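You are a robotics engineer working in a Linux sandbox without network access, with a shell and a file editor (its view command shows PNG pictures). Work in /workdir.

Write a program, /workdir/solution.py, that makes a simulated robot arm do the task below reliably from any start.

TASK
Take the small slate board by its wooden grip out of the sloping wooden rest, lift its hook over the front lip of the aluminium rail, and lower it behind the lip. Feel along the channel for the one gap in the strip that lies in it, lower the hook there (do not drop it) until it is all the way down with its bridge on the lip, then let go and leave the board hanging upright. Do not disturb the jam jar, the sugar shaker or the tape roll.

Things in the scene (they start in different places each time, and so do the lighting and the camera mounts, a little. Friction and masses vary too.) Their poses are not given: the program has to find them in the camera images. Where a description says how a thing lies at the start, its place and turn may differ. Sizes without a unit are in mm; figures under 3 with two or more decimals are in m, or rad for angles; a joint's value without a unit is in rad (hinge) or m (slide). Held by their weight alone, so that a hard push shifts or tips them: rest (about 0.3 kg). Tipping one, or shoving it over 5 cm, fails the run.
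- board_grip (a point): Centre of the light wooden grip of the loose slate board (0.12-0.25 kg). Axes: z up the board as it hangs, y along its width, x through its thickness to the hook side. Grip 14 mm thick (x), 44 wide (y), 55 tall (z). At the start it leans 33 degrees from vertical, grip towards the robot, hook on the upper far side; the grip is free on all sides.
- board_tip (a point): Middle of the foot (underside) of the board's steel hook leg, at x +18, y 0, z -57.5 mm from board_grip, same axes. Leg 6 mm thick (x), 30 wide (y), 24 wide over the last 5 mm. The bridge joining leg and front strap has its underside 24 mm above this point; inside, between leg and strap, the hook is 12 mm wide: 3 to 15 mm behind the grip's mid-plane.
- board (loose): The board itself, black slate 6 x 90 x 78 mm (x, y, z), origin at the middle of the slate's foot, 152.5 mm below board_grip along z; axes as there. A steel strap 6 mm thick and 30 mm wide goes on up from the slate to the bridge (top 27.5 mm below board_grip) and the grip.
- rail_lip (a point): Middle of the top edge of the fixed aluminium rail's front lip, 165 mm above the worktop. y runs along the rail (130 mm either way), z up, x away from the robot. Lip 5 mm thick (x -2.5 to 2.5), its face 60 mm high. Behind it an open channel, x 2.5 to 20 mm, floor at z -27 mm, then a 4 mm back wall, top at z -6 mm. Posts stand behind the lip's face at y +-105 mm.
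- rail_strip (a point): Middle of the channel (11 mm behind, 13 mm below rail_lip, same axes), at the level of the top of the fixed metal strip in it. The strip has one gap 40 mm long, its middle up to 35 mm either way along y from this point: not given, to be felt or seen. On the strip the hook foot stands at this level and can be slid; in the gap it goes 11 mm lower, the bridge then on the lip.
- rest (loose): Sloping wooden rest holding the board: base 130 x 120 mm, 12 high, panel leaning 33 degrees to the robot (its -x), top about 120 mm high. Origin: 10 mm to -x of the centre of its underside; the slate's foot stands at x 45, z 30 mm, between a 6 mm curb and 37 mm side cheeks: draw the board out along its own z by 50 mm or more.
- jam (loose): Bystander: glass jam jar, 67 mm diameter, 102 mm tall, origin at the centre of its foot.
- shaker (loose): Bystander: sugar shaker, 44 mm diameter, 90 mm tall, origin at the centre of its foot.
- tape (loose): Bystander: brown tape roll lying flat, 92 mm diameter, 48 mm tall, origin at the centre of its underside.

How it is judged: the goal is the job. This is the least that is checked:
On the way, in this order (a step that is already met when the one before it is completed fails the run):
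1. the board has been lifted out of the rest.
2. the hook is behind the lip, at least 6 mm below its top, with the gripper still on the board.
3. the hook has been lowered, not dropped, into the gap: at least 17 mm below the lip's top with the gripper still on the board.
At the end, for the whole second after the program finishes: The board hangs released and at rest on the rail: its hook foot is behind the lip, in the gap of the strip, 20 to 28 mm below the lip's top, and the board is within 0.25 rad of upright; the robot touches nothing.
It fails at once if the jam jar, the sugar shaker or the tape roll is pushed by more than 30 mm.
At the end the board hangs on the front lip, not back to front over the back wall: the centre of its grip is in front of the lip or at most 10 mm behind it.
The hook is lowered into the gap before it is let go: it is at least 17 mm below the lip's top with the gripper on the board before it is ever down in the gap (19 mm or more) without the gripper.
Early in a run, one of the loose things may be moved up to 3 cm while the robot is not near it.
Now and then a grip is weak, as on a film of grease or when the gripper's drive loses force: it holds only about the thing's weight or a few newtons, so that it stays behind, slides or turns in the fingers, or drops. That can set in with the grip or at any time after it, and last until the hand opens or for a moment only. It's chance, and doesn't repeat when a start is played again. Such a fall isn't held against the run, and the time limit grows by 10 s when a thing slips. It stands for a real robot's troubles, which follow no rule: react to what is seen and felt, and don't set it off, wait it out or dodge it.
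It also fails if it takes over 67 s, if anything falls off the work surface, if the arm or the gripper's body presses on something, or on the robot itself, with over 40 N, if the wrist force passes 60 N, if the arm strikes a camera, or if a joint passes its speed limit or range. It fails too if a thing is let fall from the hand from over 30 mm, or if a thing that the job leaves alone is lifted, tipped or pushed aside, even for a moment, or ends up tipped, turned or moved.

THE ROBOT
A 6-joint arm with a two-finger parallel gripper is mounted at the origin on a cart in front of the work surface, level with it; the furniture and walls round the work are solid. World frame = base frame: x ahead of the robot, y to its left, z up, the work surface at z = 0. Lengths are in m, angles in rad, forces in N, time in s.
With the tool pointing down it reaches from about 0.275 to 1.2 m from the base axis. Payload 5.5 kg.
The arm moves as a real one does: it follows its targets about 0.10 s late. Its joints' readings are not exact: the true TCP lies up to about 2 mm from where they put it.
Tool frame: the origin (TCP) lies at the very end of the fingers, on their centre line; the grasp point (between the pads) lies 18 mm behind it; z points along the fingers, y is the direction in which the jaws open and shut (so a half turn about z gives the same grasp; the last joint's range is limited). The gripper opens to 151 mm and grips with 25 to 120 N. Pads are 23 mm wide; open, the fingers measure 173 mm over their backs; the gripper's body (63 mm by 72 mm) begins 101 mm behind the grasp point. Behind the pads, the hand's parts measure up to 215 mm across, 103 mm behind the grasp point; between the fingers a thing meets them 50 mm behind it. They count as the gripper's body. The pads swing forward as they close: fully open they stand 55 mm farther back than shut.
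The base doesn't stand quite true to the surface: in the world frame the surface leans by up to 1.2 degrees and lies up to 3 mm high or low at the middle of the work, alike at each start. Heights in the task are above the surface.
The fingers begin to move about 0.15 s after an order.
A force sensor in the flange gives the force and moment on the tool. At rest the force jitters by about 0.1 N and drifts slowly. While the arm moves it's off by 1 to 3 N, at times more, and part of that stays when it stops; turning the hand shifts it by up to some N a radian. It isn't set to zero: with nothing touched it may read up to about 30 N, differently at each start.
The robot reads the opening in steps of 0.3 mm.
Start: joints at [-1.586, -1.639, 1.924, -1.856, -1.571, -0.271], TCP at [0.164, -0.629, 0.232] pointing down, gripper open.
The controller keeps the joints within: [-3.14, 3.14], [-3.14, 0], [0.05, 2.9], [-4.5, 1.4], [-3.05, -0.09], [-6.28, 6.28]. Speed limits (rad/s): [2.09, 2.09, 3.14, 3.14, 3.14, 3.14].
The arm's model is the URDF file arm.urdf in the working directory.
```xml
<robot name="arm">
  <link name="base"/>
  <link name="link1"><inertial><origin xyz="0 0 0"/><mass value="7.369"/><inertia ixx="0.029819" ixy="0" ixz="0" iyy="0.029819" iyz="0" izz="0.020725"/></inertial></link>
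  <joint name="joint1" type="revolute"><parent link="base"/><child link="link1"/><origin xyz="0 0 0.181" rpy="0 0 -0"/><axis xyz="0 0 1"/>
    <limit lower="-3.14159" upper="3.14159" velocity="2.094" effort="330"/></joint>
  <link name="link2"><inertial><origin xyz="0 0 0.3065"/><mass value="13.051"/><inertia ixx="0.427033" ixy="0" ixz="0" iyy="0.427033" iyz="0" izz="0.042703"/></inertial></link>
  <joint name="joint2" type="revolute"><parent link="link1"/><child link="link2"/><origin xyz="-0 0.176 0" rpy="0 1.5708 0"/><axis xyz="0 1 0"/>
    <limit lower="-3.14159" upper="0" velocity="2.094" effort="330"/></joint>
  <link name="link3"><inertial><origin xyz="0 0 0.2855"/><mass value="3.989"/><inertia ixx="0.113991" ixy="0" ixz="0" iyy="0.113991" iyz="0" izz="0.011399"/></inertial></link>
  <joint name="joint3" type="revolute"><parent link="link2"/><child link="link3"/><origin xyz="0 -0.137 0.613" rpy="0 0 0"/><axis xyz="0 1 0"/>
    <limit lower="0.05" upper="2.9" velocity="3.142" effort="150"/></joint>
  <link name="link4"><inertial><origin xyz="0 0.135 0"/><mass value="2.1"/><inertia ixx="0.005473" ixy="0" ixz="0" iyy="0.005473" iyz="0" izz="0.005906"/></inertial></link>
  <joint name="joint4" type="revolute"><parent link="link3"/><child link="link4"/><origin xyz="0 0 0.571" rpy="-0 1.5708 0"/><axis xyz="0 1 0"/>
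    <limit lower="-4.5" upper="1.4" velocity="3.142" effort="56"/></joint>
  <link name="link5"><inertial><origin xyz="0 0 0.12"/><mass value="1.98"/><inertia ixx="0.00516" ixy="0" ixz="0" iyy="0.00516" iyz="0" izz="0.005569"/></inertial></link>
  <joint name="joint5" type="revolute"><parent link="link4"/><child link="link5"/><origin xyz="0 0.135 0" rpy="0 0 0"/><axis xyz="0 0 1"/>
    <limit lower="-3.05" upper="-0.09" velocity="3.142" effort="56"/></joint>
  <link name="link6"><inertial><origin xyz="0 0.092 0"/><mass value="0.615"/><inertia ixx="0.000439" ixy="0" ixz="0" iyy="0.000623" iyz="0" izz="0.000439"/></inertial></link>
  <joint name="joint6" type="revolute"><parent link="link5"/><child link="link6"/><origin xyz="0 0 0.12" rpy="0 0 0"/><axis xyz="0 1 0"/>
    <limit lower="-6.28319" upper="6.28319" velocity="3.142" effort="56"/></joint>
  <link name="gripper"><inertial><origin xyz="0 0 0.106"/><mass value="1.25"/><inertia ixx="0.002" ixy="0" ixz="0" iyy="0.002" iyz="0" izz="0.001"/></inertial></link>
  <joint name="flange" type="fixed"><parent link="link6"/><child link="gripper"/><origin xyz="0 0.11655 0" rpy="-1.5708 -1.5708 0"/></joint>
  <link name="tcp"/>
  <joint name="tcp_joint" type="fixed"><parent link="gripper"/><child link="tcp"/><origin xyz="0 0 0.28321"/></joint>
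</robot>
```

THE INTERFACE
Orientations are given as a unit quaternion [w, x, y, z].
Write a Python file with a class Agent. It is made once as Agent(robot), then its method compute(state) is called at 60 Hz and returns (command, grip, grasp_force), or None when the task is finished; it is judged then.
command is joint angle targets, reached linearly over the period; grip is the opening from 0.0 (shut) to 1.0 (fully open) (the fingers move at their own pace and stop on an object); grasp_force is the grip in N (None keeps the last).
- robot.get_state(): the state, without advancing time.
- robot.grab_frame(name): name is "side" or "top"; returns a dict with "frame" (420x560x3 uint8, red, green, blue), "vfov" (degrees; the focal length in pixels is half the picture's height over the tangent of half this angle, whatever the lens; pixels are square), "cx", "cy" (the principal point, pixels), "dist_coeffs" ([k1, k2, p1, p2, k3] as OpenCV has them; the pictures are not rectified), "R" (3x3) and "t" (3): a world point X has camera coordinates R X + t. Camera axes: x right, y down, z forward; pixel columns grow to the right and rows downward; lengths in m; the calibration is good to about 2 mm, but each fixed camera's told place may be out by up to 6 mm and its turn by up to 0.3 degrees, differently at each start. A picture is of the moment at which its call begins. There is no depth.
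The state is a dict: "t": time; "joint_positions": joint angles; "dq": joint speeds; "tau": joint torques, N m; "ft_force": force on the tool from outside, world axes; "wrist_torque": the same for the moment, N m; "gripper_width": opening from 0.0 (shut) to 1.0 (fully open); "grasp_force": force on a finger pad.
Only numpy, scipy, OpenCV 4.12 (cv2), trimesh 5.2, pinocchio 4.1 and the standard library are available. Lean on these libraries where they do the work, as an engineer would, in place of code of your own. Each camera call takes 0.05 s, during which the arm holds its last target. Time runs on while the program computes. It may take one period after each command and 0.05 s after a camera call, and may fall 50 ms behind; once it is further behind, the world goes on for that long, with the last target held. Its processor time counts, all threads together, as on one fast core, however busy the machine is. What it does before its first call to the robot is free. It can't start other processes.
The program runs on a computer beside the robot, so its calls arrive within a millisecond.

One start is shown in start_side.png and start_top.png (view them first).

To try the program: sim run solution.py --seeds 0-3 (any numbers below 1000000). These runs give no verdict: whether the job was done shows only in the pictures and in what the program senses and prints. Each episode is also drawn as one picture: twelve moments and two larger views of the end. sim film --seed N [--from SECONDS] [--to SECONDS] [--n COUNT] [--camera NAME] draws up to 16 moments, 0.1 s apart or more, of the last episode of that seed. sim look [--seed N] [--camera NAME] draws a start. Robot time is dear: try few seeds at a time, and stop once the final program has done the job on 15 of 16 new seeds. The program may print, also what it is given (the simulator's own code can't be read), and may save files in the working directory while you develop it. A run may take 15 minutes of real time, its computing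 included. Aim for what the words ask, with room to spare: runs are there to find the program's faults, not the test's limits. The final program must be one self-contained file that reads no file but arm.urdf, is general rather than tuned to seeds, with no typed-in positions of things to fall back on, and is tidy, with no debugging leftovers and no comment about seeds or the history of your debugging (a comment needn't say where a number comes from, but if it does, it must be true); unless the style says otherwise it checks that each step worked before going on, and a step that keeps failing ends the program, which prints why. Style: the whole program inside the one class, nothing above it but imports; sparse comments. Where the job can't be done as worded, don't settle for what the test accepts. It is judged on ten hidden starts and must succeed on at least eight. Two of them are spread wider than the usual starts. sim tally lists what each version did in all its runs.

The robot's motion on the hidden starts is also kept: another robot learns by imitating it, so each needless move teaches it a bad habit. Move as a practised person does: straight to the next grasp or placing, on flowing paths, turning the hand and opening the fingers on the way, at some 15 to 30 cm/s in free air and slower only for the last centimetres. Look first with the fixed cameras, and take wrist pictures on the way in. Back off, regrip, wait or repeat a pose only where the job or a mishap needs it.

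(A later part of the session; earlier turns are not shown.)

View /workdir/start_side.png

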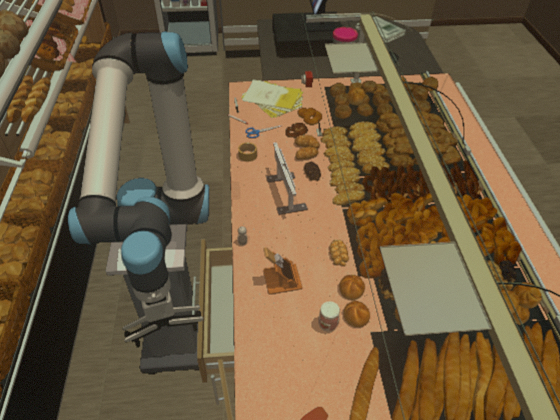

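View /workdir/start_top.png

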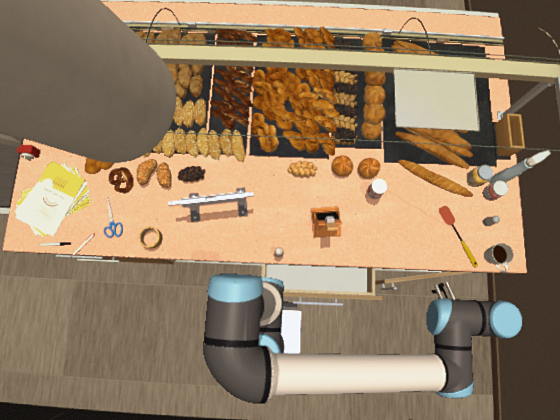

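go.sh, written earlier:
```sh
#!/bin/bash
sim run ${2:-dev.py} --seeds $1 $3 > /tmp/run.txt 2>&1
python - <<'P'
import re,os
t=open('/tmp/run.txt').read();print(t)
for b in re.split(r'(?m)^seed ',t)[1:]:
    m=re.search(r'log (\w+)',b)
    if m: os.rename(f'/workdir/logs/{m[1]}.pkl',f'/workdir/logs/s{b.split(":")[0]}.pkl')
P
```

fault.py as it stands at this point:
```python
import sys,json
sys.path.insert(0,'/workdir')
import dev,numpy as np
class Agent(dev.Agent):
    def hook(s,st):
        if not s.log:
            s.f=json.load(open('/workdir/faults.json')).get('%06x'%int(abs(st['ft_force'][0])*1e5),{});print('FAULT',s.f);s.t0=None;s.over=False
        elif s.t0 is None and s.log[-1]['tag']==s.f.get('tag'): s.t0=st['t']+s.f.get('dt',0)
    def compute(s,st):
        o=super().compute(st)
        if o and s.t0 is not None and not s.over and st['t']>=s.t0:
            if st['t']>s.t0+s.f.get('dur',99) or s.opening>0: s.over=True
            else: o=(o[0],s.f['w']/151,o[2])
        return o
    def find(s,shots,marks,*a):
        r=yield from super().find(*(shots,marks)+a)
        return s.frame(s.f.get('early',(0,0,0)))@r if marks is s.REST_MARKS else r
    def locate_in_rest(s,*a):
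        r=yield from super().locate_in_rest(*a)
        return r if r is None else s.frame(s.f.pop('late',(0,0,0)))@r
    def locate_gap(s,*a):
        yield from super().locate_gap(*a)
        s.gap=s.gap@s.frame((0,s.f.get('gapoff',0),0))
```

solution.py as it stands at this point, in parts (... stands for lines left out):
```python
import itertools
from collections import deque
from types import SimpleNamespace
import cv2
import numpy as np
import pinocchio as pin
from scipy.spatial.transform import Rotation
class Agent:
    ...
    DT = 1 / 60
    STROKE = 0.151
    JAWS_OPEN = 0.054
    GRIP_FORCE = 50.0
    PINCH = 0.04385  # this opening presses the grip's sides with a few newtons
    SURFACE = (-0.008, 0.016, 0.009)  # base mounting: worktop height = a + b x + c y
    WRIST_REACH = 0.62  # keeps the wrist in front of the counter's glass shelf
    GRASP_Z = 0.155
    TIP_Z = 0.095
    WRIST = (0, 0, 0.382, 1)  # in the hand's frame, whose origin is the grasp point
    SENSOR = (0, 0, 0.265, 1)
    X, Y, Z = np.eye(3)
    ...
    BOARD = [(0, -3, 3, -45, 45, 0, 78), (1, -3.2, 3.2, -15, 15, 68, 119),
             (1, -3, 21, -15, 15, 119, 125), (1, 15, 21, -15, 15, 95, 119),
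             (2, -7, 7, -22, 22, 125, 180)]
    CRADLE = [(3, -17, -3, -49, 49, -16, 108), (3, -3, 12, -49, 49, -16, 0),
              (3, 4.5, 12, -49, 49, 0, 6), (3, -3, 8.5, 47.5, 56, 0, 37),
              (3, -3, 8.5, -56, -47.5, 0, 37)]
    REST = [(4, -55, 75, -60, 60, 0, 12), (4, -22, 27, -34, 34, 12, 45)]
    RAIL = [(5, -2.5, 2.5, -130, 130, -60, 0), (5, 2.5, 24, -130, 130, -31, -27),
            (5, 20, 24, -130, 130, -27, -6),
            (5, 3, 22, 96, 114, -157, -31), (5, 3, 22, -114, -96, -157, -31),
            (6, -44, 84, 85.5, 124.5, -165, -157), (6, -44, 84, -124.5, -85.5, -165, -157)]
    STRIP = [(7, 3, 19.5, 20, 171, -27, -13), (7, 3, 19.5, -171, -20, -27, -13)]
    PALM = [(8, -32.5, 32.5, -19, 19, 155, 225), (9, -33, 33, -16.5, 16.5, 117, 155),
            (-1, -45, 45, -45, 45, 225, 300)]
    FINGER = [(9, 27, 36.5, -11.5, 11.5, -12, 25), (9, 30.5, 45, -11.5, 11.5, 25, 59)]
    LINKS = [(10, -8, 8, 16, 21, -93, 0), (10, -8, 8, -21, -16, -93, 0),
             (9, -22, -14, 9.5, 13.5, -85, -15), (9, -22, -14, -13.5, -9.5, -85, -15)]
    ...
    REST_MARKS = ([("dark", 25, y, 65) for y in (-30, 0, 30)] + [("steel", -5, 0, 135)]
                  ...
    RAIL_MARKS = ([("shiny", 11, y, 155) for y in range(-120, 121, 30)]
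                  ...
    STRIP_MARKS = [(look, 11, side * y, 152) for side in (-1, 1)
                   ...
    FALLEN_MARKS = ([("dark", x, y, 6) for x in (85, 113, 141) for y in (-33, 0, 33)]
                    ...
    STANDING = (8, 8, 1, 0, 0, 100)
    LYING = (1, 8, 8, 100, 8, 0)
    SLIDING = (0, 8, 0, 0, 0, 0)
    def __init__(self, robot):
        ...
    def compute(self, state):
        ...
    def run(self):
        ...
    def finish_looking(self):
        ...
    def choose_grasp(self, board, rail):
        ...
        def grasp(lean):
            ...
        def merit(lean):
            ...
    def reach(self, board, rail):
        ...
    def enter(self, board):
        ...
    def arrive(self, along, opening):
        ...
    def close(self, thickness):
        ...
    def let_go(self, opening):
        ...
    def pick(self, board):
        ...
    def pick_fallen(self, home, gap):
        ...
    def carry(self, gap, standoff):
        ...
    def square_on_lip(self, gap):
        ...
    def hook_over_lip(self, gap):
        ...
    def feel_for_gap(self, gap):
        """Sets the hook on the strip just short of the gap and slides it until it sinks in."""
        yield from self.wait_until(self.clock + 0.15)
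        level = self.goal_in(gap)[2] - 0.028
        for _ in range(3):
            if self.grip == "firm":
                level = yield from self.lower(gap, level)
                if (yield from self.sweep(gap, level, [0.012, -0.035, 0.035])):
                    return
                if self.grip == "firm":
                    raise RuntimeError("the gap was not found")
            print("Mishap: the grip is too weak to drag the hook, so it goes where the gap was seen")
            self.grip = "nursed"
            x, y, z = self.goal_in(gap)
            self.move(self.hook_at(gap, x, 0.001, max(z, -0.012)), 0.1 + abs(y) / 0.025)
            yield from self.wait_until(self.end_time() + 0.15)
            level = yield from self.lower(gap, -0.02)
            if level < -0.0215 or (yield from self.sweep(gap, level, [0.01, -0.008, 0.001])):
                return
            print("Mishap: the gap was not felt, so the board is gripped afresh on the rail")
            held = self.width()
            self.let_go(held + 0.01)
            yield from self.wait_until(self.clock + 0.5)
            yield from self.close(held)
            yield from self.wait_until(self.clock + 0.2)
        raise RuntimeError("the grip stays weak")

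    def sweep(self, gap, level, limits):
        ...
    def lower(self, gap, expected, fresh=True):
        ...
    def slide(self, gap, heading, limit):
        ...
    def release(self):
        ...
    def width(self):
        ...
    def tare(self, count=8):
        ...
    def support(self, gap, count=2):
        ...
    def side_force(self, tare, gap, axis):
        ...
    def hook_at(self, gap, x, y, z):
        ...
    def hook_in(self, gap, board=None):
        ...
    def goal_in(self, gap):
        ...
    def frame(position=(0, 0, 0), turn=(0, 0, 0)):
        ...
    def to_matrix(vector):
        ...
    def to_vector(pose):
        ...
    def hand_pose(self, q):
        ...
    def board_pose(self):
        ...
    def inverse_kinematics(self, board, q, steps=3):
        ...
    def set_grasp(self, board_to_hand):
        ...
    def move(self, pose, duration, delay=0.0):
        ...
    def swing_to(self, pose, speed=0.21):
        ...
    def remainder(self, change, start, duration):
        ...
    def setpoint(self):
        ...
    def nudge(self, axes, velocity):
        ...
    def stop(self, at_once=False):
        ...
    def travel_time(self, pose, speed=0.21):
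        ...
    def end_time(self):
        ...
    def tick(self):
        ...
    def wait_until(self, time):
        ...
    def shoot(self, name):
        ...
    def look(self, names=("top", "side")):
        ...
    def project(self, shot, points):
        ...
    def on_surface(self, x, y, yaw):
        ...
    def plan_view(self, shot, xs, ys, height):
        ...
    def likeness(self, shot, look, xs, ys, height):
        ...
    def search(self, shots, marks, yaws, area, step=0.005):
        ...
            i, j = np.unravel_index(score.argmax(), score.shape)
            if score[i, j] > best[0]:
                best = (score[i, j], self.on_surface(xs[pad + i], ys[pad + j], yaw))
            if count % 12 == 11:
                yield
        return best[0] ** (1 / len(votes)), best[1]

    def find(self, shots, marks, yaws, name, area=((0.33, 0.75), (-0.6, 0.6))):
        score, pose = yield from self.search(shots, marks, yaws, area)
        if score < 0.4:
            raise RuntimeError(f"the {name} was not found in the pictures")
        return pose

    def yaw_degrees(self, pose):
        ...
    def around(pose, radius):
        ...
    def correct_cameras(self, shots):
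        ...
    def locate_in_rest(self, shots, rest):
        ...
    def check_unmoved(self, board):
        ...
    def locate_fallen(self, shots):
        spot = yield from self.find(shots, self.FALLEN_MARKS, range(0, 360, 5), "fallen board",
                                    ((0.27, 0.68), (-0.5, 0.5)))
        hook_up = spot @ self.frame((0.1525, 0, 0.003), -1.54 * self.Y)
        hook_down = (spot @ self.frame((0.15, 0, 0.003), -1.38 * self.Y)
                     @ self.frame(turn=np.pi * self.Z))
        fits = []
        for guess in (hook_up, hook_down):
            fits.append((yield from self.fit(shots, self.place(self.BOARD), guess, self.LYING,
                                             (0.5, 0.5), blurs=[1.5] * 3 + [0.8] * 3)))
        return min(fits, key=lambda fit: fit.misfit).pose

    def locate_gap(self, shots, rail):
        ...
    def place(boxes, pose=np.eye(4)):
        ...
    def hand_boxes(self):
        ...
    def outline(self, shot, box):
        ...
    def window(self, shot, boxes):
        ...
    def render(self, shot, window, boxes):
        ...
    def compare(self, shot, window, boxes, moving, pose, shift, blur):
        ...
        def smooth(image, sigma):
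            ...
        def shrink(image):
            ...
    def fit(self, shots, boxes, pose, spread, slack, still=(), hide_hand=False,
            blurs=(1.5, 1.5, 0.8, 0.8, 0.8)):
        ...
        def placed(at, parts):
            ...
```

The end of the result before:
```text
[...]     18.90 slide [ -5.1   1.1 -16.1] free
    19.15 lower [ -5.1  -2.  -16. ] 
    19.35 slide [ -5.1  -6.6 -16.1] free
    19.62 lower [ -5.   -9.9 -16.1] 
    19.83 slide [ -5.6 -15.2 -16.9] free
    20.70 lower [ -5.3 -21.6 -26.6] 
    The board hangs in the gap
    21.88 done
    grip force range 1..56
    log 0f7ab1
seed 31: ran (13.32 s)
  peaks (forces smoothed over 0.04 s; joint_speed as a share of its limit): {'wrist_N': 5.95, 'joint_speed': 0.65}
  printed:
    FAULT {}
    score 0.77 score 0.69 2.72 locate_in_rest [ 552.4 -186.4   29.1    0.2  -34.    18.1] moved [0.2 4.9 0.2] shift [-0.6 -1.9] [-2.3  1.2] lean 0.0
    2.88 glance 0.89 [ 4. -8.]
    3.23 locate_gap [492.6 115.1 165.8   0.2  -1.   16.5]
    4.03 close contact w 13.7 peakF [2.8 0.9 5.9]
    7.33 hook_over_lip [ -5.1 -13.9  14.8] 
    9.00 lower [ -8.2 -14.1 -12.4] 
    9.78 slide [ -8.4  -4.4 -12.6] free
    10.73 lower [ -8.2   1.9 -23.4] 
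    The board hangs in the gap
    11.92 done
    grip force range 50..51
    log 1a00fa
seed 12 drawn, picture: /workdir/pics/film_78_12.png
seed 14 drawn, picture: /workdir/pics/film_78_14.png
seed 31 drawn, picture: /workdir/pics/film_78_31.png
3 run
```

```bash
cd /workdir && python - <<'P'
s=open('solution.py').read()
a='''            yield from self.close(held)
            yield from self.wait_until(self.clock + 0.2)
'''
b='''            yield from self.close(held)
            self.move(self.frame(0.005 * self.Z) @ self.to_matrix(self.goal), 0.3)
            yield from self.wait_until(self.end_time() + 0.2)
'''
assert a in s
open('solution.py','w').write(s.replace(a,b))
import json
json.dump({"0c8a31":{"tag":"carry","dt":1.3,"w":18,"dur":0.35},
 "0f7ab1":{"tag":"lower","dt":0.3,"w":13.95,"gapoff":0.024}},open('faults.json','w'))
P
./go.sh 9,14 fault.py
```

View /workdir/pics/film_78_12.png

```text
seed 9: stopped at 35.76 s: the force at the wrist passed 60 N (35.76 s)
  peaks (forces smoothed over 0.04 s; joint_speed as a share of its limit): {'wrist_N': 70.32, 'joint_speed': 0.46}
  printed:
    FAULT {'tag': 'carry', 'dt': 1.3, 'w': 18, 'dur': 0.35}
    score 0.83 score 0.68 3.00 locate_in_rest [ 674.8 -242.5   30.8    0.5  -34.     4.4] moved [ 0.4 -5.9 -1.3] shift [-0.1 -1.3] [-2.6 -1.5] lean 0.0
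    3.17 glance 0.91 [4. 4.]
    3.52 locate_gap [578.1 112.  167.4   0.7  -0.8 -15. ]
    4.33 close contact w 17.5 peakF [1.2 1.  2.2]
    Mishap: the board slipped out of the fingers
    7.62 locate_in_rest none
    12.05 locate_fallen grip [ 682.1 -227.    32.7] z [  5.5 -97.9  19.8] x [  1.6 -19.8 -98. ]
    Mishap: the fingers missed the grip
    22.22 locate_fallen grip [ 682.1 -227.3   32.8] z [  5.4 -97.9  19.8] x [  1.6 -19.7 -98. ]
    Mishap: the fingers missed the grip
    32.40 locate_fallen grip [ 664.2 -249.7    8.4] z [-17.5 -98.4   1.3] x [ -1.4   1.6 100. ]
seed 14: ran (30.63 s)
  peaks (forces smoothed over 0.04 s; joint_speed as a share of its limit): {'wrist_N': 7.14, 'joint_speed': 0.53}
  printed:
    FAULT {'tag': 'lower', 'dt': 0.3, 'w': 13.95, 'gapoff': 0.024}
    score 0.92 score 0.89 2.57 locate_in_rest [ 604.1 -267.8   29.3    0.3  -34.    13.8] moved [ 0.9  1.6 -4. ] shift [-1.9  0.1] [-0.9  0.7] lean 0.0
    2.73 glance 0.89 [0. 8.]
    3.08 locate_gap [509.4 251.  167.4   0.7  -0.8 -14.8]
    3.87 close contact w 14.5 peakF [1.6 1.2 1.6]
    8.70 hook_over_lip [ -2.7 -14.1  14.8] 
    9.48 lower [ -6.2 -14.1   3.3] 
    Mishap: the grip is too weak to drag the hook, so it goes where the gap was seen
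    11.17 lower [ -6.    1.  -13.9] 
    11.38 slide [ -6.1   2.7 -13.9] free
    11.65 lower [ -6.    5.8 -15. ] 
    11.85 slide [ -6.   10.2 -15. ] end
    12.17 lower [ -5.8  12.  -15.7] 
    13.70 slide [ -5.8  -8.2 -16. ] end
    14.00 lower [ -5.8  -9.5 -16.5] 
    14.85 slide [ -5.6   1.1 -16.3] end
    15.08 lower [ -5.7   2.4 -16.3] 
    Mishap: the gap was not felt, so the board is gripped afresh on the rail
    15.93 close contact w 14.5 peakF [1.6 1.4 7.8]
    Mishap: the grip is too weak to drag the hook, so it goes where the gap was seen
    17.82 lower [ -5.8   1.  -21.2] 
    18.57 slide [ -5.6  10.2 -21.4] end
    19.18 lower [ -5.6  11.6 -24.3] 
    20.68 slide [ -5.6  -8.  -24.3] end
    20.93 lower [ -5.5  -9.4 -24.4] 
    21.78 slide [ -5.6   1.1 -24.3] end
    22.02 lower [ -5.5   2.5 -24.3] 
    Mishap: the gap was not felt, so the board is gripped afresh on the rail
    22.87 close contact w 20.6 peakF [1.1 2.  8.4]
    24.17 lower [ -5.5   2.6 -23.9] 
    24.95 slide [ -5.5  12.2 -23.9] end
    25.20 lower [ -5.4  13.6 -23.9] 
    27.13 slide [ -5.7 -12.2 -24.2] free
    28.05 lower [ -5.4 -18.5 -34.6] 
    The board hangs in the gap
    29.23 done
    grip force range 1..51
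    log 0f7ab1
seed 9 drawn, picture: /workdir/pics/film_80_9.png
seed 14 drawn, picture: /workdir/pics/film_80_14.png
2 run
```

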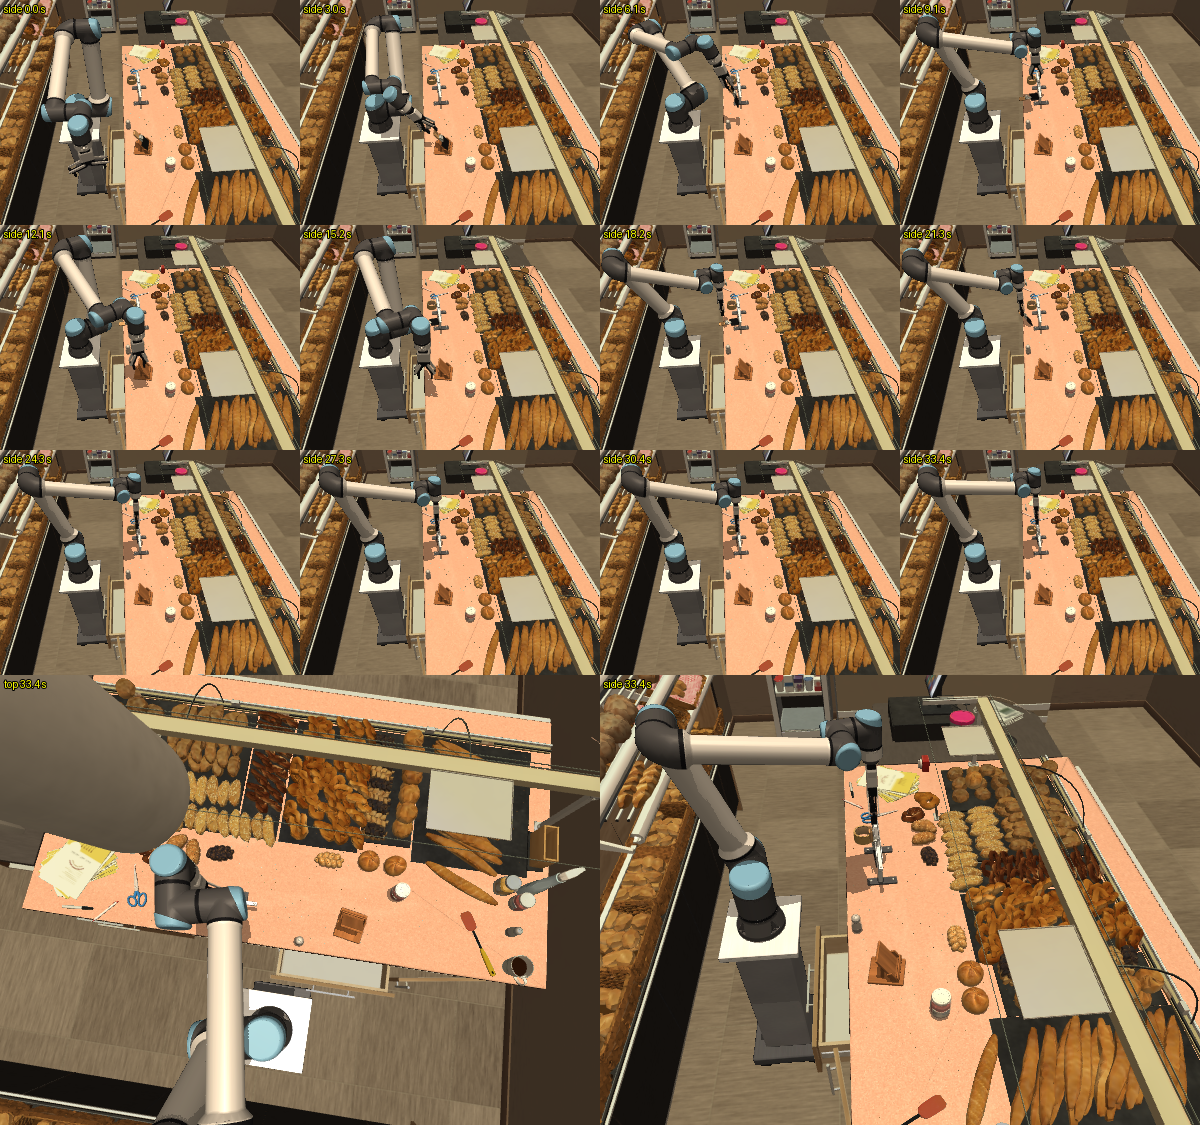

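View /workdir/pics/film_80_9.png

```bash
cd /workdir && python - <<'P'
import pickle,numpy as np
np.set_printoptions(suppress=True,precision=1,linewidth=160)
log,_,_=pickle.load(open('logs/s14.pkl','rb'))
for l in log:
    if 15.6<l['t']<17.9 and round(l['t']*60)%4==0: print('%.2f'%l['t'],l['tag'],'pad %.1f w %.1f open %.1f'%(l['grasp_force'],l['gripper_width']*151,l['open']*1e3),np.array(l['ft_force']),l['act'][2]*1e3)
P
```

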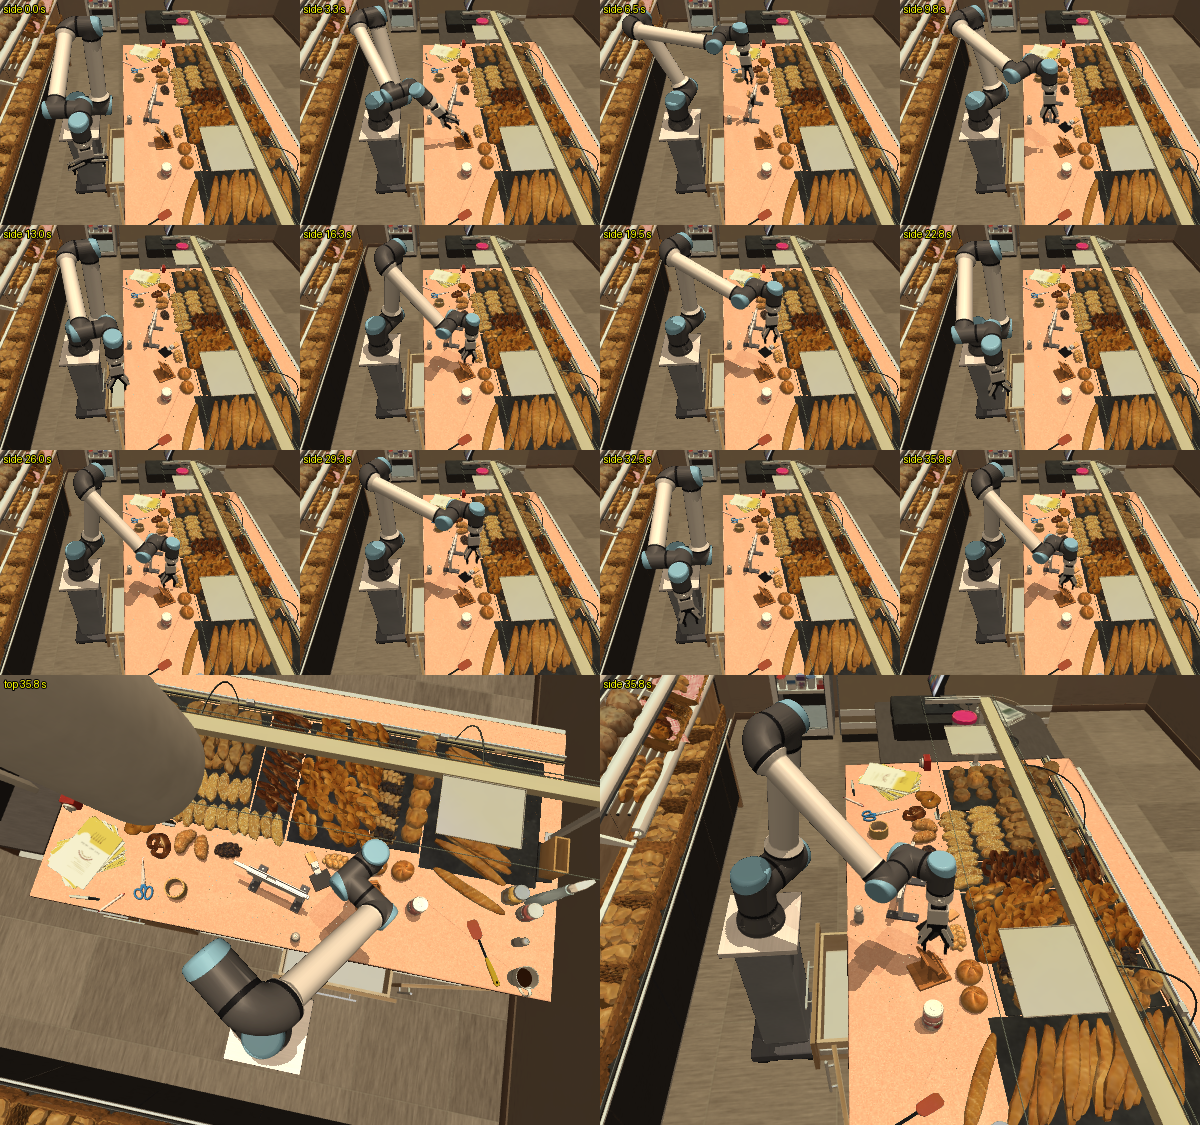

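```text
15.67 close pad 0.0 w 23.9 open 18.0 [ 9.8  7.7 -4.5] 56.238384559048754
15.73 close pad 0.0 w 23.9 open 14.0 [ 9.8  7.9 -4.5] 56.230570610577985
15.80 close pad 0.2 w 20.3 open 10.0 [ 9.6  7.9 -4.1] 56.229222668753906
15.87 close pad 0.2 w 16.5 open 6.0 [ 9.4  7.8 -4.1] 56.2337910616327
15.93 feel_for_gap pad 28.7 w 13.0 open 0.0 [ 9.8  8.  -0.9] 56.58705776598208
16.00 feel_for_gap pad 49.1 w 12.5 open 0.0 [ 9.5  7.9 -0.2] 56.69629696455555
16.07 feel_for_gap pad 49.3 w 12.5 open 0.0 [10.   7.9 -4.4] 56.81959047627494
16.13 feel_for_gap pad 50.0 w 12.5 open 0.0 [ 9.4  8.1 -6.5] 57.39832180849175
16.20 feel_for_gap pad 41.3 w 12.7 open 0.0 [10.2  8.2 -6.2] 58.72144393492848
16.27 feel_for_gap pad 26.5 w 13.2 open 0.0 [ 9.7  8.3 -5.9] 60.13347096823479
16.33 feel_for_gap pad 25.4 w 13.2 open 0.0 [ 9.9  8.  -6. ] 60.94658496932134
16.40 feel_for_gap pad 25.4 w 13.2 open 0.0 [10.1  7.9 -6.2] 61.11017998848481
16.47 feel_for_gap pad 25.4 w 13.2 open 0.0 [10.2  7.9 -6.1] 61.10713715428023
16.53 feel_for_gap pad 25.4 w 13.2 open 0.0 [10.   8.  -6.2] 61.09646152397599
16.60 feel_for_gap pad 25.4 w 13.2 open 0.0 [10.2  8.3 -6.2] 61.0860655720572
16.67 feel_for_gap pad 25.4 w 13.2 open 0.0 [10.1  8.1 -6.2] 61.08095648829548
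16.73 feel_for_gap pad 25.4 w 13.2 open 0.0 [10.3  8.  -6. ] 61.07195657534476
16.80 lower pad 25.4 w 13.2 open 0.0 [10.1  8.3 -6.1] 61.08687576197852
16.87 lower pad 25.4 w 13.2 open 0.0 [ 9.9  7.9 -5.4] 60.84864677074067
16.93 lower pad 25.4 w 13.2 open 0.0 [10.4  7.9 -5.3] 59.6416233181955
17.00 lower pad 25.4 w 13.2 open 0.0 [10.1  8.  -5.7] 58.08905105078435
17.07 lower pad 24.6 w 13.2 open 0.0 [ 9.   8.5 -2.3] 56.78530918700475
17.13 lower pad 24.6 w 13.2 open 0.0 [ 9.2  8.  -1.9] 56.07206239656079
17.20 lower pad 24.6 w 13.2 open 0.0 [ 9.5  8.4 -1.7] 55.50686927275306
17.27 lower pad 24.6 w 13.2 open 0.0 [ 9.2  8.6 -1.6] 54.98176921422196
17.33 lower pad 24.6 w 13.2 open 0.0 [ 9.4  8.7 -2. ] 54.43832998236789
17.40 lower pad 24.6 w 13.2 open 0.0 [ 9.5  8.6 -1.8] 53.930010983324394
17.47 lower pad 24.6 w 13.2 open 0.0 [ 9.2  8.5 -1.8] 53.380038586236495
17.53 lower pad 24.6 w 13.2 open 0.0 [ 9.3  8.1 -1.8] 52.83355421720257
17.60 lower pad 24.6 w 13.2 open 0.0 [ 9.1  8.5 -1.8] 52.32534787391319
17.67 lower pad 24.6 w 13.2 open 0.0 [ 9.2  8.4 -1.7] 51.78737303565117
17.73 lower pad 24.5 w 13.2 open 0.0 [ 9.8  8.5 -3. ] 51.41842246411579
17.80 lower pad 24.1 w 13.2 open 0.0 [ 9.8  8.3 -5.1] 51.50915962258293
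17.87 slide pad 24.1 w 13.2 open 0.0 [ 9.5  7.9 -5.1] 51.50527900596083
```

```bash
cd /workdir && cat > fallen_margin.py <<'P'
import pickle,glob,numpy as np,solution
from types import SimpleNamespace as NS
def run(g):
    try:
        while True: next(g)
    except StopIteration as e: return e.value
def mk(a,sh):
    t,name,q,d=sh;s=NS(name=name,hand=a.hand_pose(q),**d);s.focal=210/np.tan(np.radians(s.vfov)/2);s.eye=-s.R.T@s.t;return s
for f in sorted(glob.glob('logs/*.pkl')):
    try: log,shots,info=pickle.load(open(f,'rb'))
    except Exception: continue
    a=solution.Agent(None)
    ev=[i for i in info if i[1]=='locate_fallen']
    if ev:
        a.shift=ev[0][5];ss=[mk(a,s) for s in [s for s in shots if s[0]<ev[0][0]][-2:]];tag='FALLEN'
    else:
        if len(info[0])<6: continue
        a.shift=info[-1][5];ss=[mk(a,s) for s in shots[-2:]];tag='end   '
    out=[]
    for area in (((0.27,0.68),(-0.5,0.5)),((0.27,0.8),(-0.5,0.5))):
        sc,p=run(a.search(ss,a.FALLEN_MARKS,range(0,360,5),area));out.append('%.2f %s'%(sc,(p[:2,3]*1e3).round()))
    print(f,tag,out)
P
python fallen_margin.py
```

```text
Traceback (most recent call last):
  File "/workdir/fallen_margin.py", line 17, in <module>
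    if len(info[0])<6: continue
           ~~~~^^^
KeyError: 0
```

```bash
cd /workdir && sed -i "s/^    a=solution.Agent(None)/    if not isinstance(info,list) or not info: continue\n    a=solution.Agent(None)/" fallen_margin.py && python fallen_margin.py
```

```text
logs/s10.pkl end    ['0.58 [560.  95.]', '0.58 [560.  95.]']
logs/s11.pkl FALLEN ['0.81 [360.  70.]', '0.81 [360.  70.]']
logs/s12.pkl FALLEN ['0.80 [340. 280.]', '0.80 [340. 280.]']
logs/s13.pkl end    ['0.50 [680. 445.]', '0.58 [710. 460.]']
logs/s14.pkl end    ['0.53 [680. 480.]', '0.59 [725. 475.]']
logs/s2.pkl end    ['0.48 [665. 445.]', '0.56 [745. 465.]']
logs/s20.pkl end    ['0.54 [ 545. -260.]', '0.57 [750. 475.]']
logs/s21.pkl end    ['0.52 [625. 385.]', '0.52 [625. 385.]']
logs/s22.pkl end    ['0.58 [670. 450.]', '0.58 [670. 450.]']
logs/s23.pkl end    ['0.49 [675. 430.]', '0.49 [675. 430.]']
logs/s24.pkl end    ['0.46 [350. 180.]', '0.55 [ 790. -475.]']
logs/s25.pkl end    ['0.52 [680. 470.]', '0.53 [735. 455.]']
logs/s26.pkl end    ['0.53 [ 495. -180.]', '0.53 [ 495. -180.]']
logs/s27.pkl end    ['0.48 [480. 490.]', '0.57 [800. 130.]']
logs/s28.pkl end    ['0.51 [570. -45.]', '0.55 [800. 130.]']
logs/s29.pkl end    ['0.43 [670. 450.]', '0.50 [800. 130.]']
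logs/s3.pkl end    ['0.51 [680. 440.]', '0.54 [750. 460.]']
logs/s30.pkl end    ['0.47 [440. 255.]', '0.50 [795. 135.]']
logs/s31.pkl end    ['0.53 [ 490. -260.]', '0.58 [800. 130.]']
logs/s4.pkl end    ['0.58 [675. 450.]', '0.59 [745. 460.]']
logs/s5.pkl end    ['0.53 [435. 475.]', '0.53 [435. 475.]']
logs/s6.pkl end    ['0.54 [680. 475.]', '0.59 [ 795. -475.]']
logs/s7.pkl end    ['0.58 [680. 465.]', '0.63 [740. 490.]']
logs/s8.pkl end    ['0.53 [445. 415.]', '0.53 [445. 415.]']
logs/s9.pkl FALLEN ['0.82 [ 470. -135.]', '0.82 [ 470. -135.]']
```

```bash
cd /workdir && python - <<'P'
s=open('solution.py').read()
def rep(a,b):
    global s
    assert s.count(a)==1,(s.count(a),a)
    s=s.replace(a,b)
rep("area=((0.33, 0.75), (-0.6, 0.6))):","area=((0.33, 0.75), (-0.6, 0.6)), least=0.4):")
rep("if score < 0.4:","if score < least:")
rep("((0.27, 0.68), (-0.5, 0.5)))","((0.27, 0.68), (-0.5, 0.5)), 0.65)")
open('solution.py','w').write(s)
P
sim run --help | head -30; sim run solution.py --seeds 100-103
```

```text
usage: sim run [-h] [--seeds SEEDS] [--film] program

positional arguments:
  program

options:
  -h, --help     show this help message and exit
  --seeds SEEDS
  --film
seed 100: ran (13.55 s)
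  peaks (forces smoothed over 0.04 s; joint_speed as a share of its limit): {'wrist_N': 5.15, 'joint_speed': 0.45}
  printed:
    The board hangs in the gap
seed 101: ran (13.59 s, 0.19 s of it while the program computed)
  peaks (forces smoothed over 0.04 s; joint_speed as a share of its limit): {'wrist_N': 4.97, 'joint_speed': 0.58}
  printed:
    The board hangs in the gap
seed 102: ran (14.03 s)
  peaks (forces smoothed over 0.04 s; joint_speed as a share of its limit): {'wrist_N': 6.08, 'joint_speed': 0.36}
  printed:
    The board hangs in the gap
seed 103: ran (14.07 s)
  peaks (forces smoothed over 0.04 s; joint_speed as a share of its limit): {'wrist_N': 5.33, 'joint_speed': 0.4}
  printed:
    The board hangs in the gap
seed 100 drawn, picture: /workdir/pics/film_84_100.png
seed 101 drawn, picture: /workdir/pics/film_84_101.png
seed 102 drawn, picture: /workdir/pics/film_84_102.png
seed 103 drawn, picture: /workdir/pics/film_84_103.png
4 run
```

View /workdir/pics/film_84_100.png

```bash
cd /workdir && sim run solution.py --seeds 104-109
```

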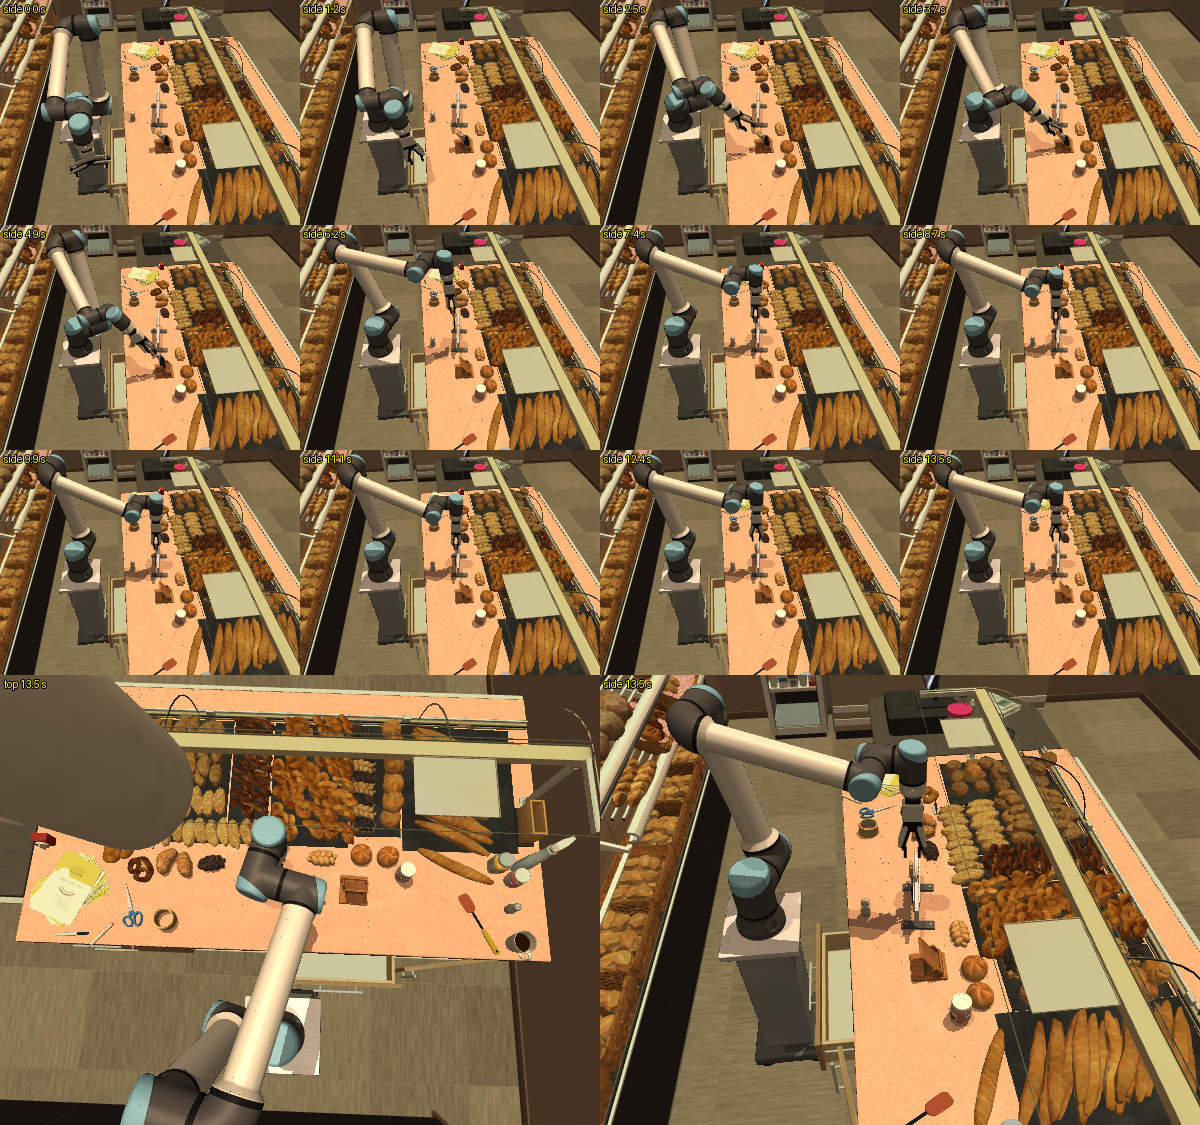

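```text
seed 104: ran (14.07 s)
  peaks (forces smoothed over 0.04 s; joint_speed as a share of its limit): {'wrist_N': 5.79, 'joint_speed': 0.5}
  printed:
    The board hangs in the gap
seed 105: ran (13.47 s)
  peaks (forces smoothed over 0.04 s; joint_speed as a share of its limit): {'wrist_N': 4.86, 'joint_speed': 0.52}
  printed:
    The board hangs in the gap
seed 106: ran (13.53 s)
  peaks (forces smoothed over 0.04 s; joint_speed as a share of its limit): {'wrist_N': 5.47, 'joint_speed': 0.55}
  printed:
    The board hangs in the gap
seed 107: ran (14.03 s)
  peaks (forces smoothed over 0.04 s; joint_speed as a share of its limit): {'wrist_N': 6.21, 'joint_speed': 0.57}
  printed:
    The board hangs in the gap
seed 108: ran (15.72 s)
  peaks (forces smoothed over 0.04 s; joint_speed as a share of its limit): {'wrist_N': 6.93, 'joint_speed': 0.4}
  printed:
    Mishap: the grip is too weak to drag the hook, so it goes where the gap was seen
    The board hangs in the gap
seed 109: ran (17.4 s)
  peaks (forces smoothed over 0.04 s; joint_speed as a share of its limit): {'wrist_N': 8.06, 'joint_speed': 0.5}
  printed:
    Mishap: the grip is weak, so the board goes back into the rest
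    The board hangs in the gap
seed 104 drawn, picture: /workdir/pics/film_90_104.png
seed 105 drawn, picture: /workdir/pics/film_90_105.png
seed 106 drawn, picture: /workdir/pics/film_90_106.png
seed 107 drawn, picture: /workdir/pics/film_90_107.png
seed 108 drawn, picture: /workdir/pics/film_90_108.png
seed 109 drawn, picture: /workdir/pics/film_90_109.png
6 run
```

```bash
cd /workdir && sim run solution.py --seeds 110-115; sim tally | tail -5
```

```text
seed 110: ran (14.15 s)
  peaks (forces smoothed over 0.04 s; joint_speed as a share of its limit): {'wrist_N': 5.26, 'joint_speed': 0.53}
  printed:
    The board hangs in the gap
seed 111: ran (12.87 s, 0.05 s of it while the program computed)
  peaks (forces smoothed over 0.04 s; joint_speed as a share of its limit): {'wrist_N': 5.98, 'joint_speed': 0.62}
  printed:
    The board hangs in the gap
seed 112: ran (14.08 s)
  peaks (forces smoothed over 0.04 s; joint_speed as a share of its limit): {'wrist_N': 6.34, 'joint_speed': 0.58}
  printed:
    The board hangs in the gap
seed 113: ran (14.47 s)
  peaks (forces smoothed over 0.04 s; joint_speed as a share of its limit): {'wrist_N': 8.79, 'joint_speed': 0.45}
  printed:
    Mishap: the grip is too weak to drag the hook, so it goes where the gap was seen
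    The board hangs in the gap
seed 114: ran (13.82 s)
  peaks (forces smoothed over 0.04 s; joint_speed as a share of its limit): {'wrist_N': 5.95, 'joint_speed': 0.45}
  printed:
    The board hangs in the gap
seed 115: ran (14.58 s)
  peaks (forces smoothed over 0.04 s; joint_speed as a share of its limit): {'wrist_N': 8.87, 'joint_speed': 0.61}
  printed:
    Mishap: the grip is too weak to drag the hook, so it goes where the gap was seen
    The board hangs in the gap
seed 110 drawn, picture: /workdir/pics/film_96_110.png
seed 111 drawn, picture: /workdir/pics/film_96_111.png
seed 112 drawn, picture: /workdir/pics/film_96_112.png
seed 113 drawn, picture: /workdir/pics/film_96_113.png
seed 114 drawn, picture: /workdir/pics/film_96_114.png
seed 115 drawn, picture: /workdir/pics/film_96_115.png
6 run
version 6, fault.py: 30 runs, on seeds 7-14; peak wrist force 61 N, highest fall 1252 mm, largest shift of a thing to be left alone 1154 mm
version 7, fault.py: 3 runs, on seeds 8,12-13; peak wrist force 14 N, highest fall 62 mm, largest shift of a thing to be left alone 0 mm
version 8, dev.py: 12 runs, on seeds 20-31; peak wrist force 17 N, highest fall 0 mm, largest shift of a thing to be left alone 1 mm
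version 9, fault.py: 5 runs, on seeds 9,12,14,31; peak wrist force 70 N, highest fall 95 mm, largest shift of a thing to be left alone 60 mm
version 10, solution.py as it stands: 16 runs, on seeds 100-115; peak wrist force 9 N, highest fall 0 mm, largest shift of a thing to be left alone 1 mm
```

```bash
cd /workdir && python - <<'P'
import cv2,glob,numpy as np
T=[]
for s in range(100,116):
    im=cv2.imread(sorted(glob.glob(f'pics/film_*_{s}.png'))[-1])
    c=cv2.resize(im[775:1045,825:995],None,fx=2,fy=2,interpolation=cv2.INTER_CUBIC)
    cv2.putText(c,str(s),(4,22),0,.8,(0,255,255),2);T.append(c)
for k,n in((0,'A'),(8,'B')):
    cv2.imwrite(f'/tmp/{n}.png',np.vstack([np.hstack(T[k:k+4]),np.hstack(T[k+4:k+8])]))
P
```

View /tmp/A.png

View /tmp/B.png

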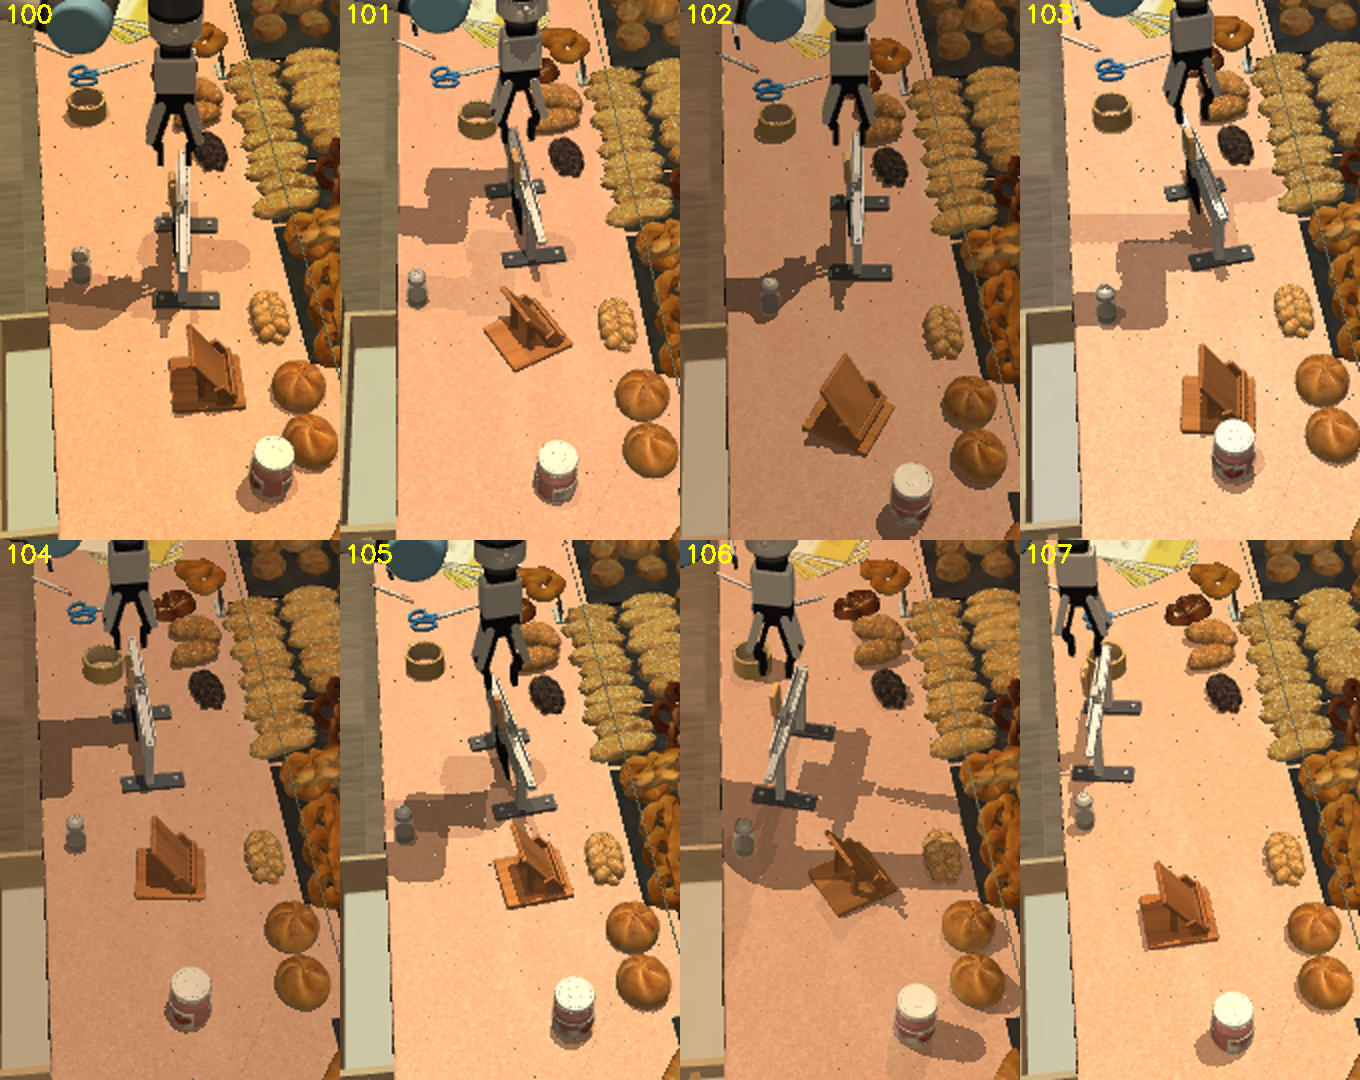

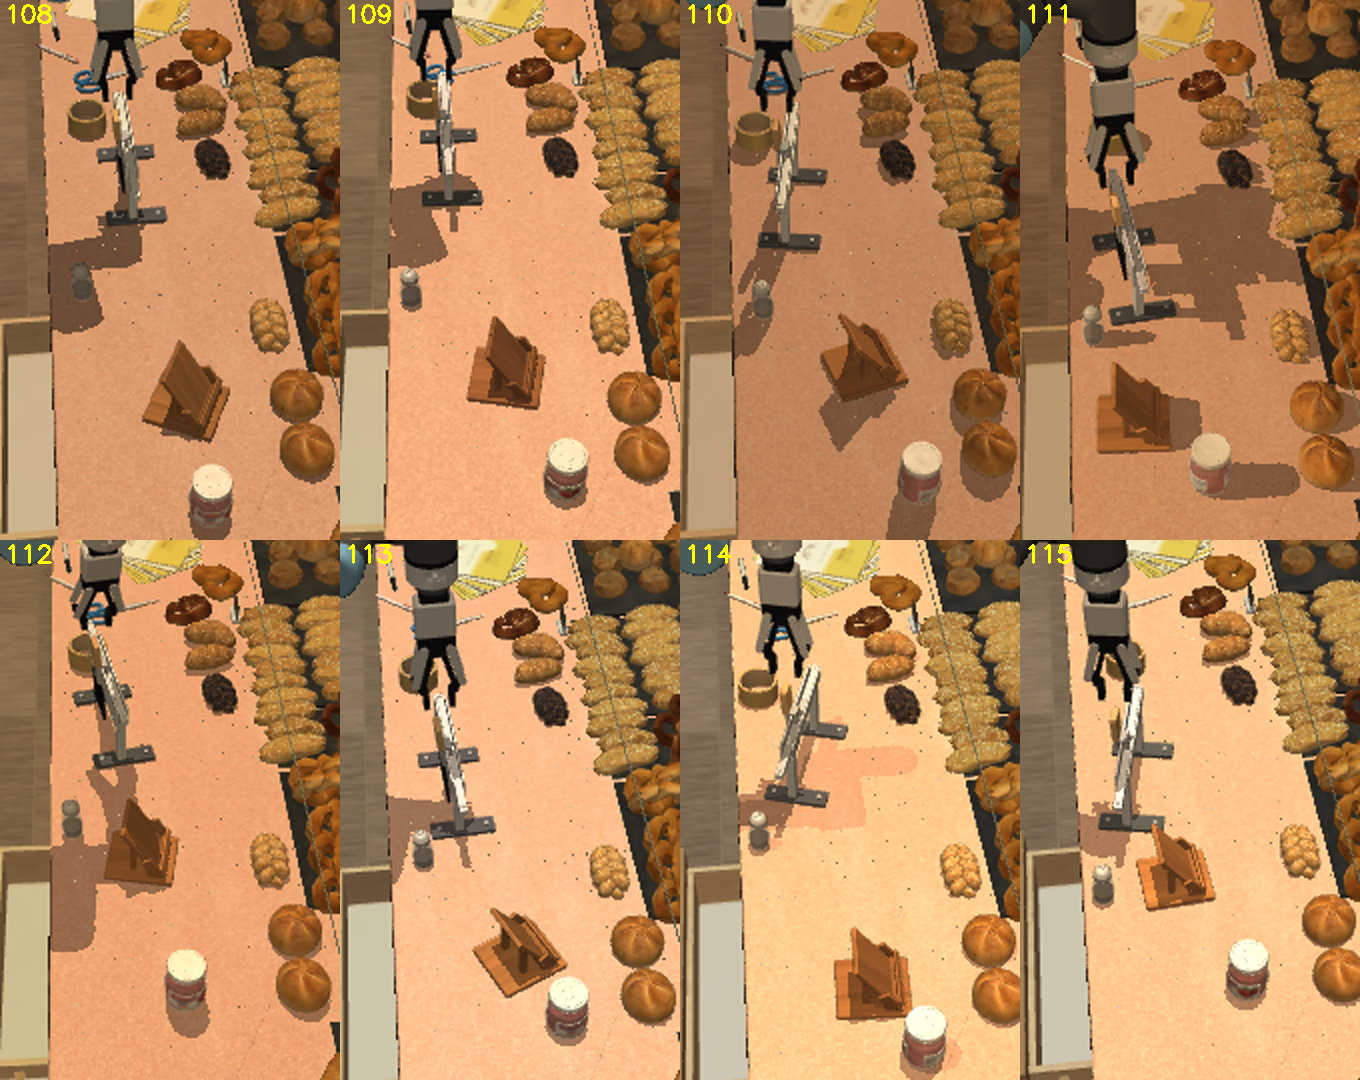

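```bash
cd /workdir && sed -n 1,36p solution.py; grep -n "#" solution.py; grep -nE "open\(|seed|pickle|print\(" solution.py; wc -l solution.py; sim tally | tail -1
```

```text
import itertools
from collections import deque
from types import SimpleNamespace

import cv2
import numpy as np
import pinocchio as pin
from scipy.spatial.transform import Rotation


class Agent:
    """Takes the slate board from its rest and hangs it in the rail's gap.

    The job is one generator that yields once per control period. Motions are given as
    poses of the board's frame. A ValueError is a mishap to recover from; a RuntimeError
    ends the program. The grip is open, firm, weak (giving way), nursed (weak, but carried
    on with) or loose (a light pinch).
    """

    DT = 1 / 60
    STROKE = 0.151
    JAWS_OPEN = 0.054
    GRIP_FORCE = 50.0
    PINCH = 0.04385  # this opening presses the grip's sides with a few newtons
    SURFACE = (-0.008, 0.016, 0.009)  # base mounting: worktop height = a + b x + c y
    WRIST_REACH = 0.62  # keeps the wrist in front of the counter's glass shelf
    GRASP_Z = 0.155
    TIP_Z = 0.095
    WRIST = (0, 0, 0.382, 1)  # in the hand's frame, whose origin is the grasp point
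    SENSOR = (0, 0, 0.265, 1)
    X, Y, Z = np.eye(3)

    # Boxes (material, x0, x1, y0, y1, z0, z1) in mm; material -1 only hides what is behind it.
    BOARD = [(0, -3, 3, -45, 45, 0, 78), (1, -3.2, 3.2, -15, 15, 68, 119),
             (1, -3, 21, -15, 15, 119, 125), (1, 15, 21, -15, 15, 95, 119),
             (2, -7, 7, -22, 22, 125, 180)]
24:    PINCH = 0.04385  # this opening presses the grip's sides with a few newtons
25:    SURFACE = (-0.008, 0.016, 0.009)  # base mounting: worktop height = a + b x + c y
26:    WRIST_REACH = 0.62  # keeps the wrist in front of the counter's glass shelf
29:    WRIST = (0, 0, 0.382, 1)  # in the hand's frame, whose origin is the grasp point
33:    # Boxes (material, x0, x1, y0, y1, z0, z1) in mm; material -1 only hides what is behind it.
52:    # Points (look, x, y, z) by which a thing is picked out in the pictures.
67:    # How far a fit may move a thing along and about its own axes, in mm and mrad.
111:        # The clock is slowed when a joint would come near its speed limit.
119:    # ---- The job ----
269:        # Swinging about a corner of the pads leaves the board lower and to one side.
279:            pose[2, 3] = 0.22 if behind_lip else 0.145  # clear even if the board slides down
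418:    # ---- Touch ----
449:    # ---- Motion ----
545:    # ---- Vision ----
557:            self.lead = 0.025  # the arm holds its target during the camera call
780:        # An edge moves with the nearest thing beside it.
792:        # Shadows change brightness, not hue, so brightness counts for less.
107:            print("Giving up:", error)
148:                print("The board hangs in the gap")
151:                print("Mishap:", mishap)
231:            print("Mishap: the grip is weak, so the board goes back into the rest")
313:            print("Mishap: the board has slid down and its hook meets the lip")
330:            print("Mishap: the grip is too weak to drag the hook, so it goes where the gap was seen")
338:            print("Mishap: the gap was not felt, so the board is gripped afresh on the rail")
827 solution.py
version 10, solution.py as it stands: 16 runs, on seeds 100-115; peak wrist force 9 N, highest fall 0 mm, largest shift of a thing to be left alone 1 mm
```

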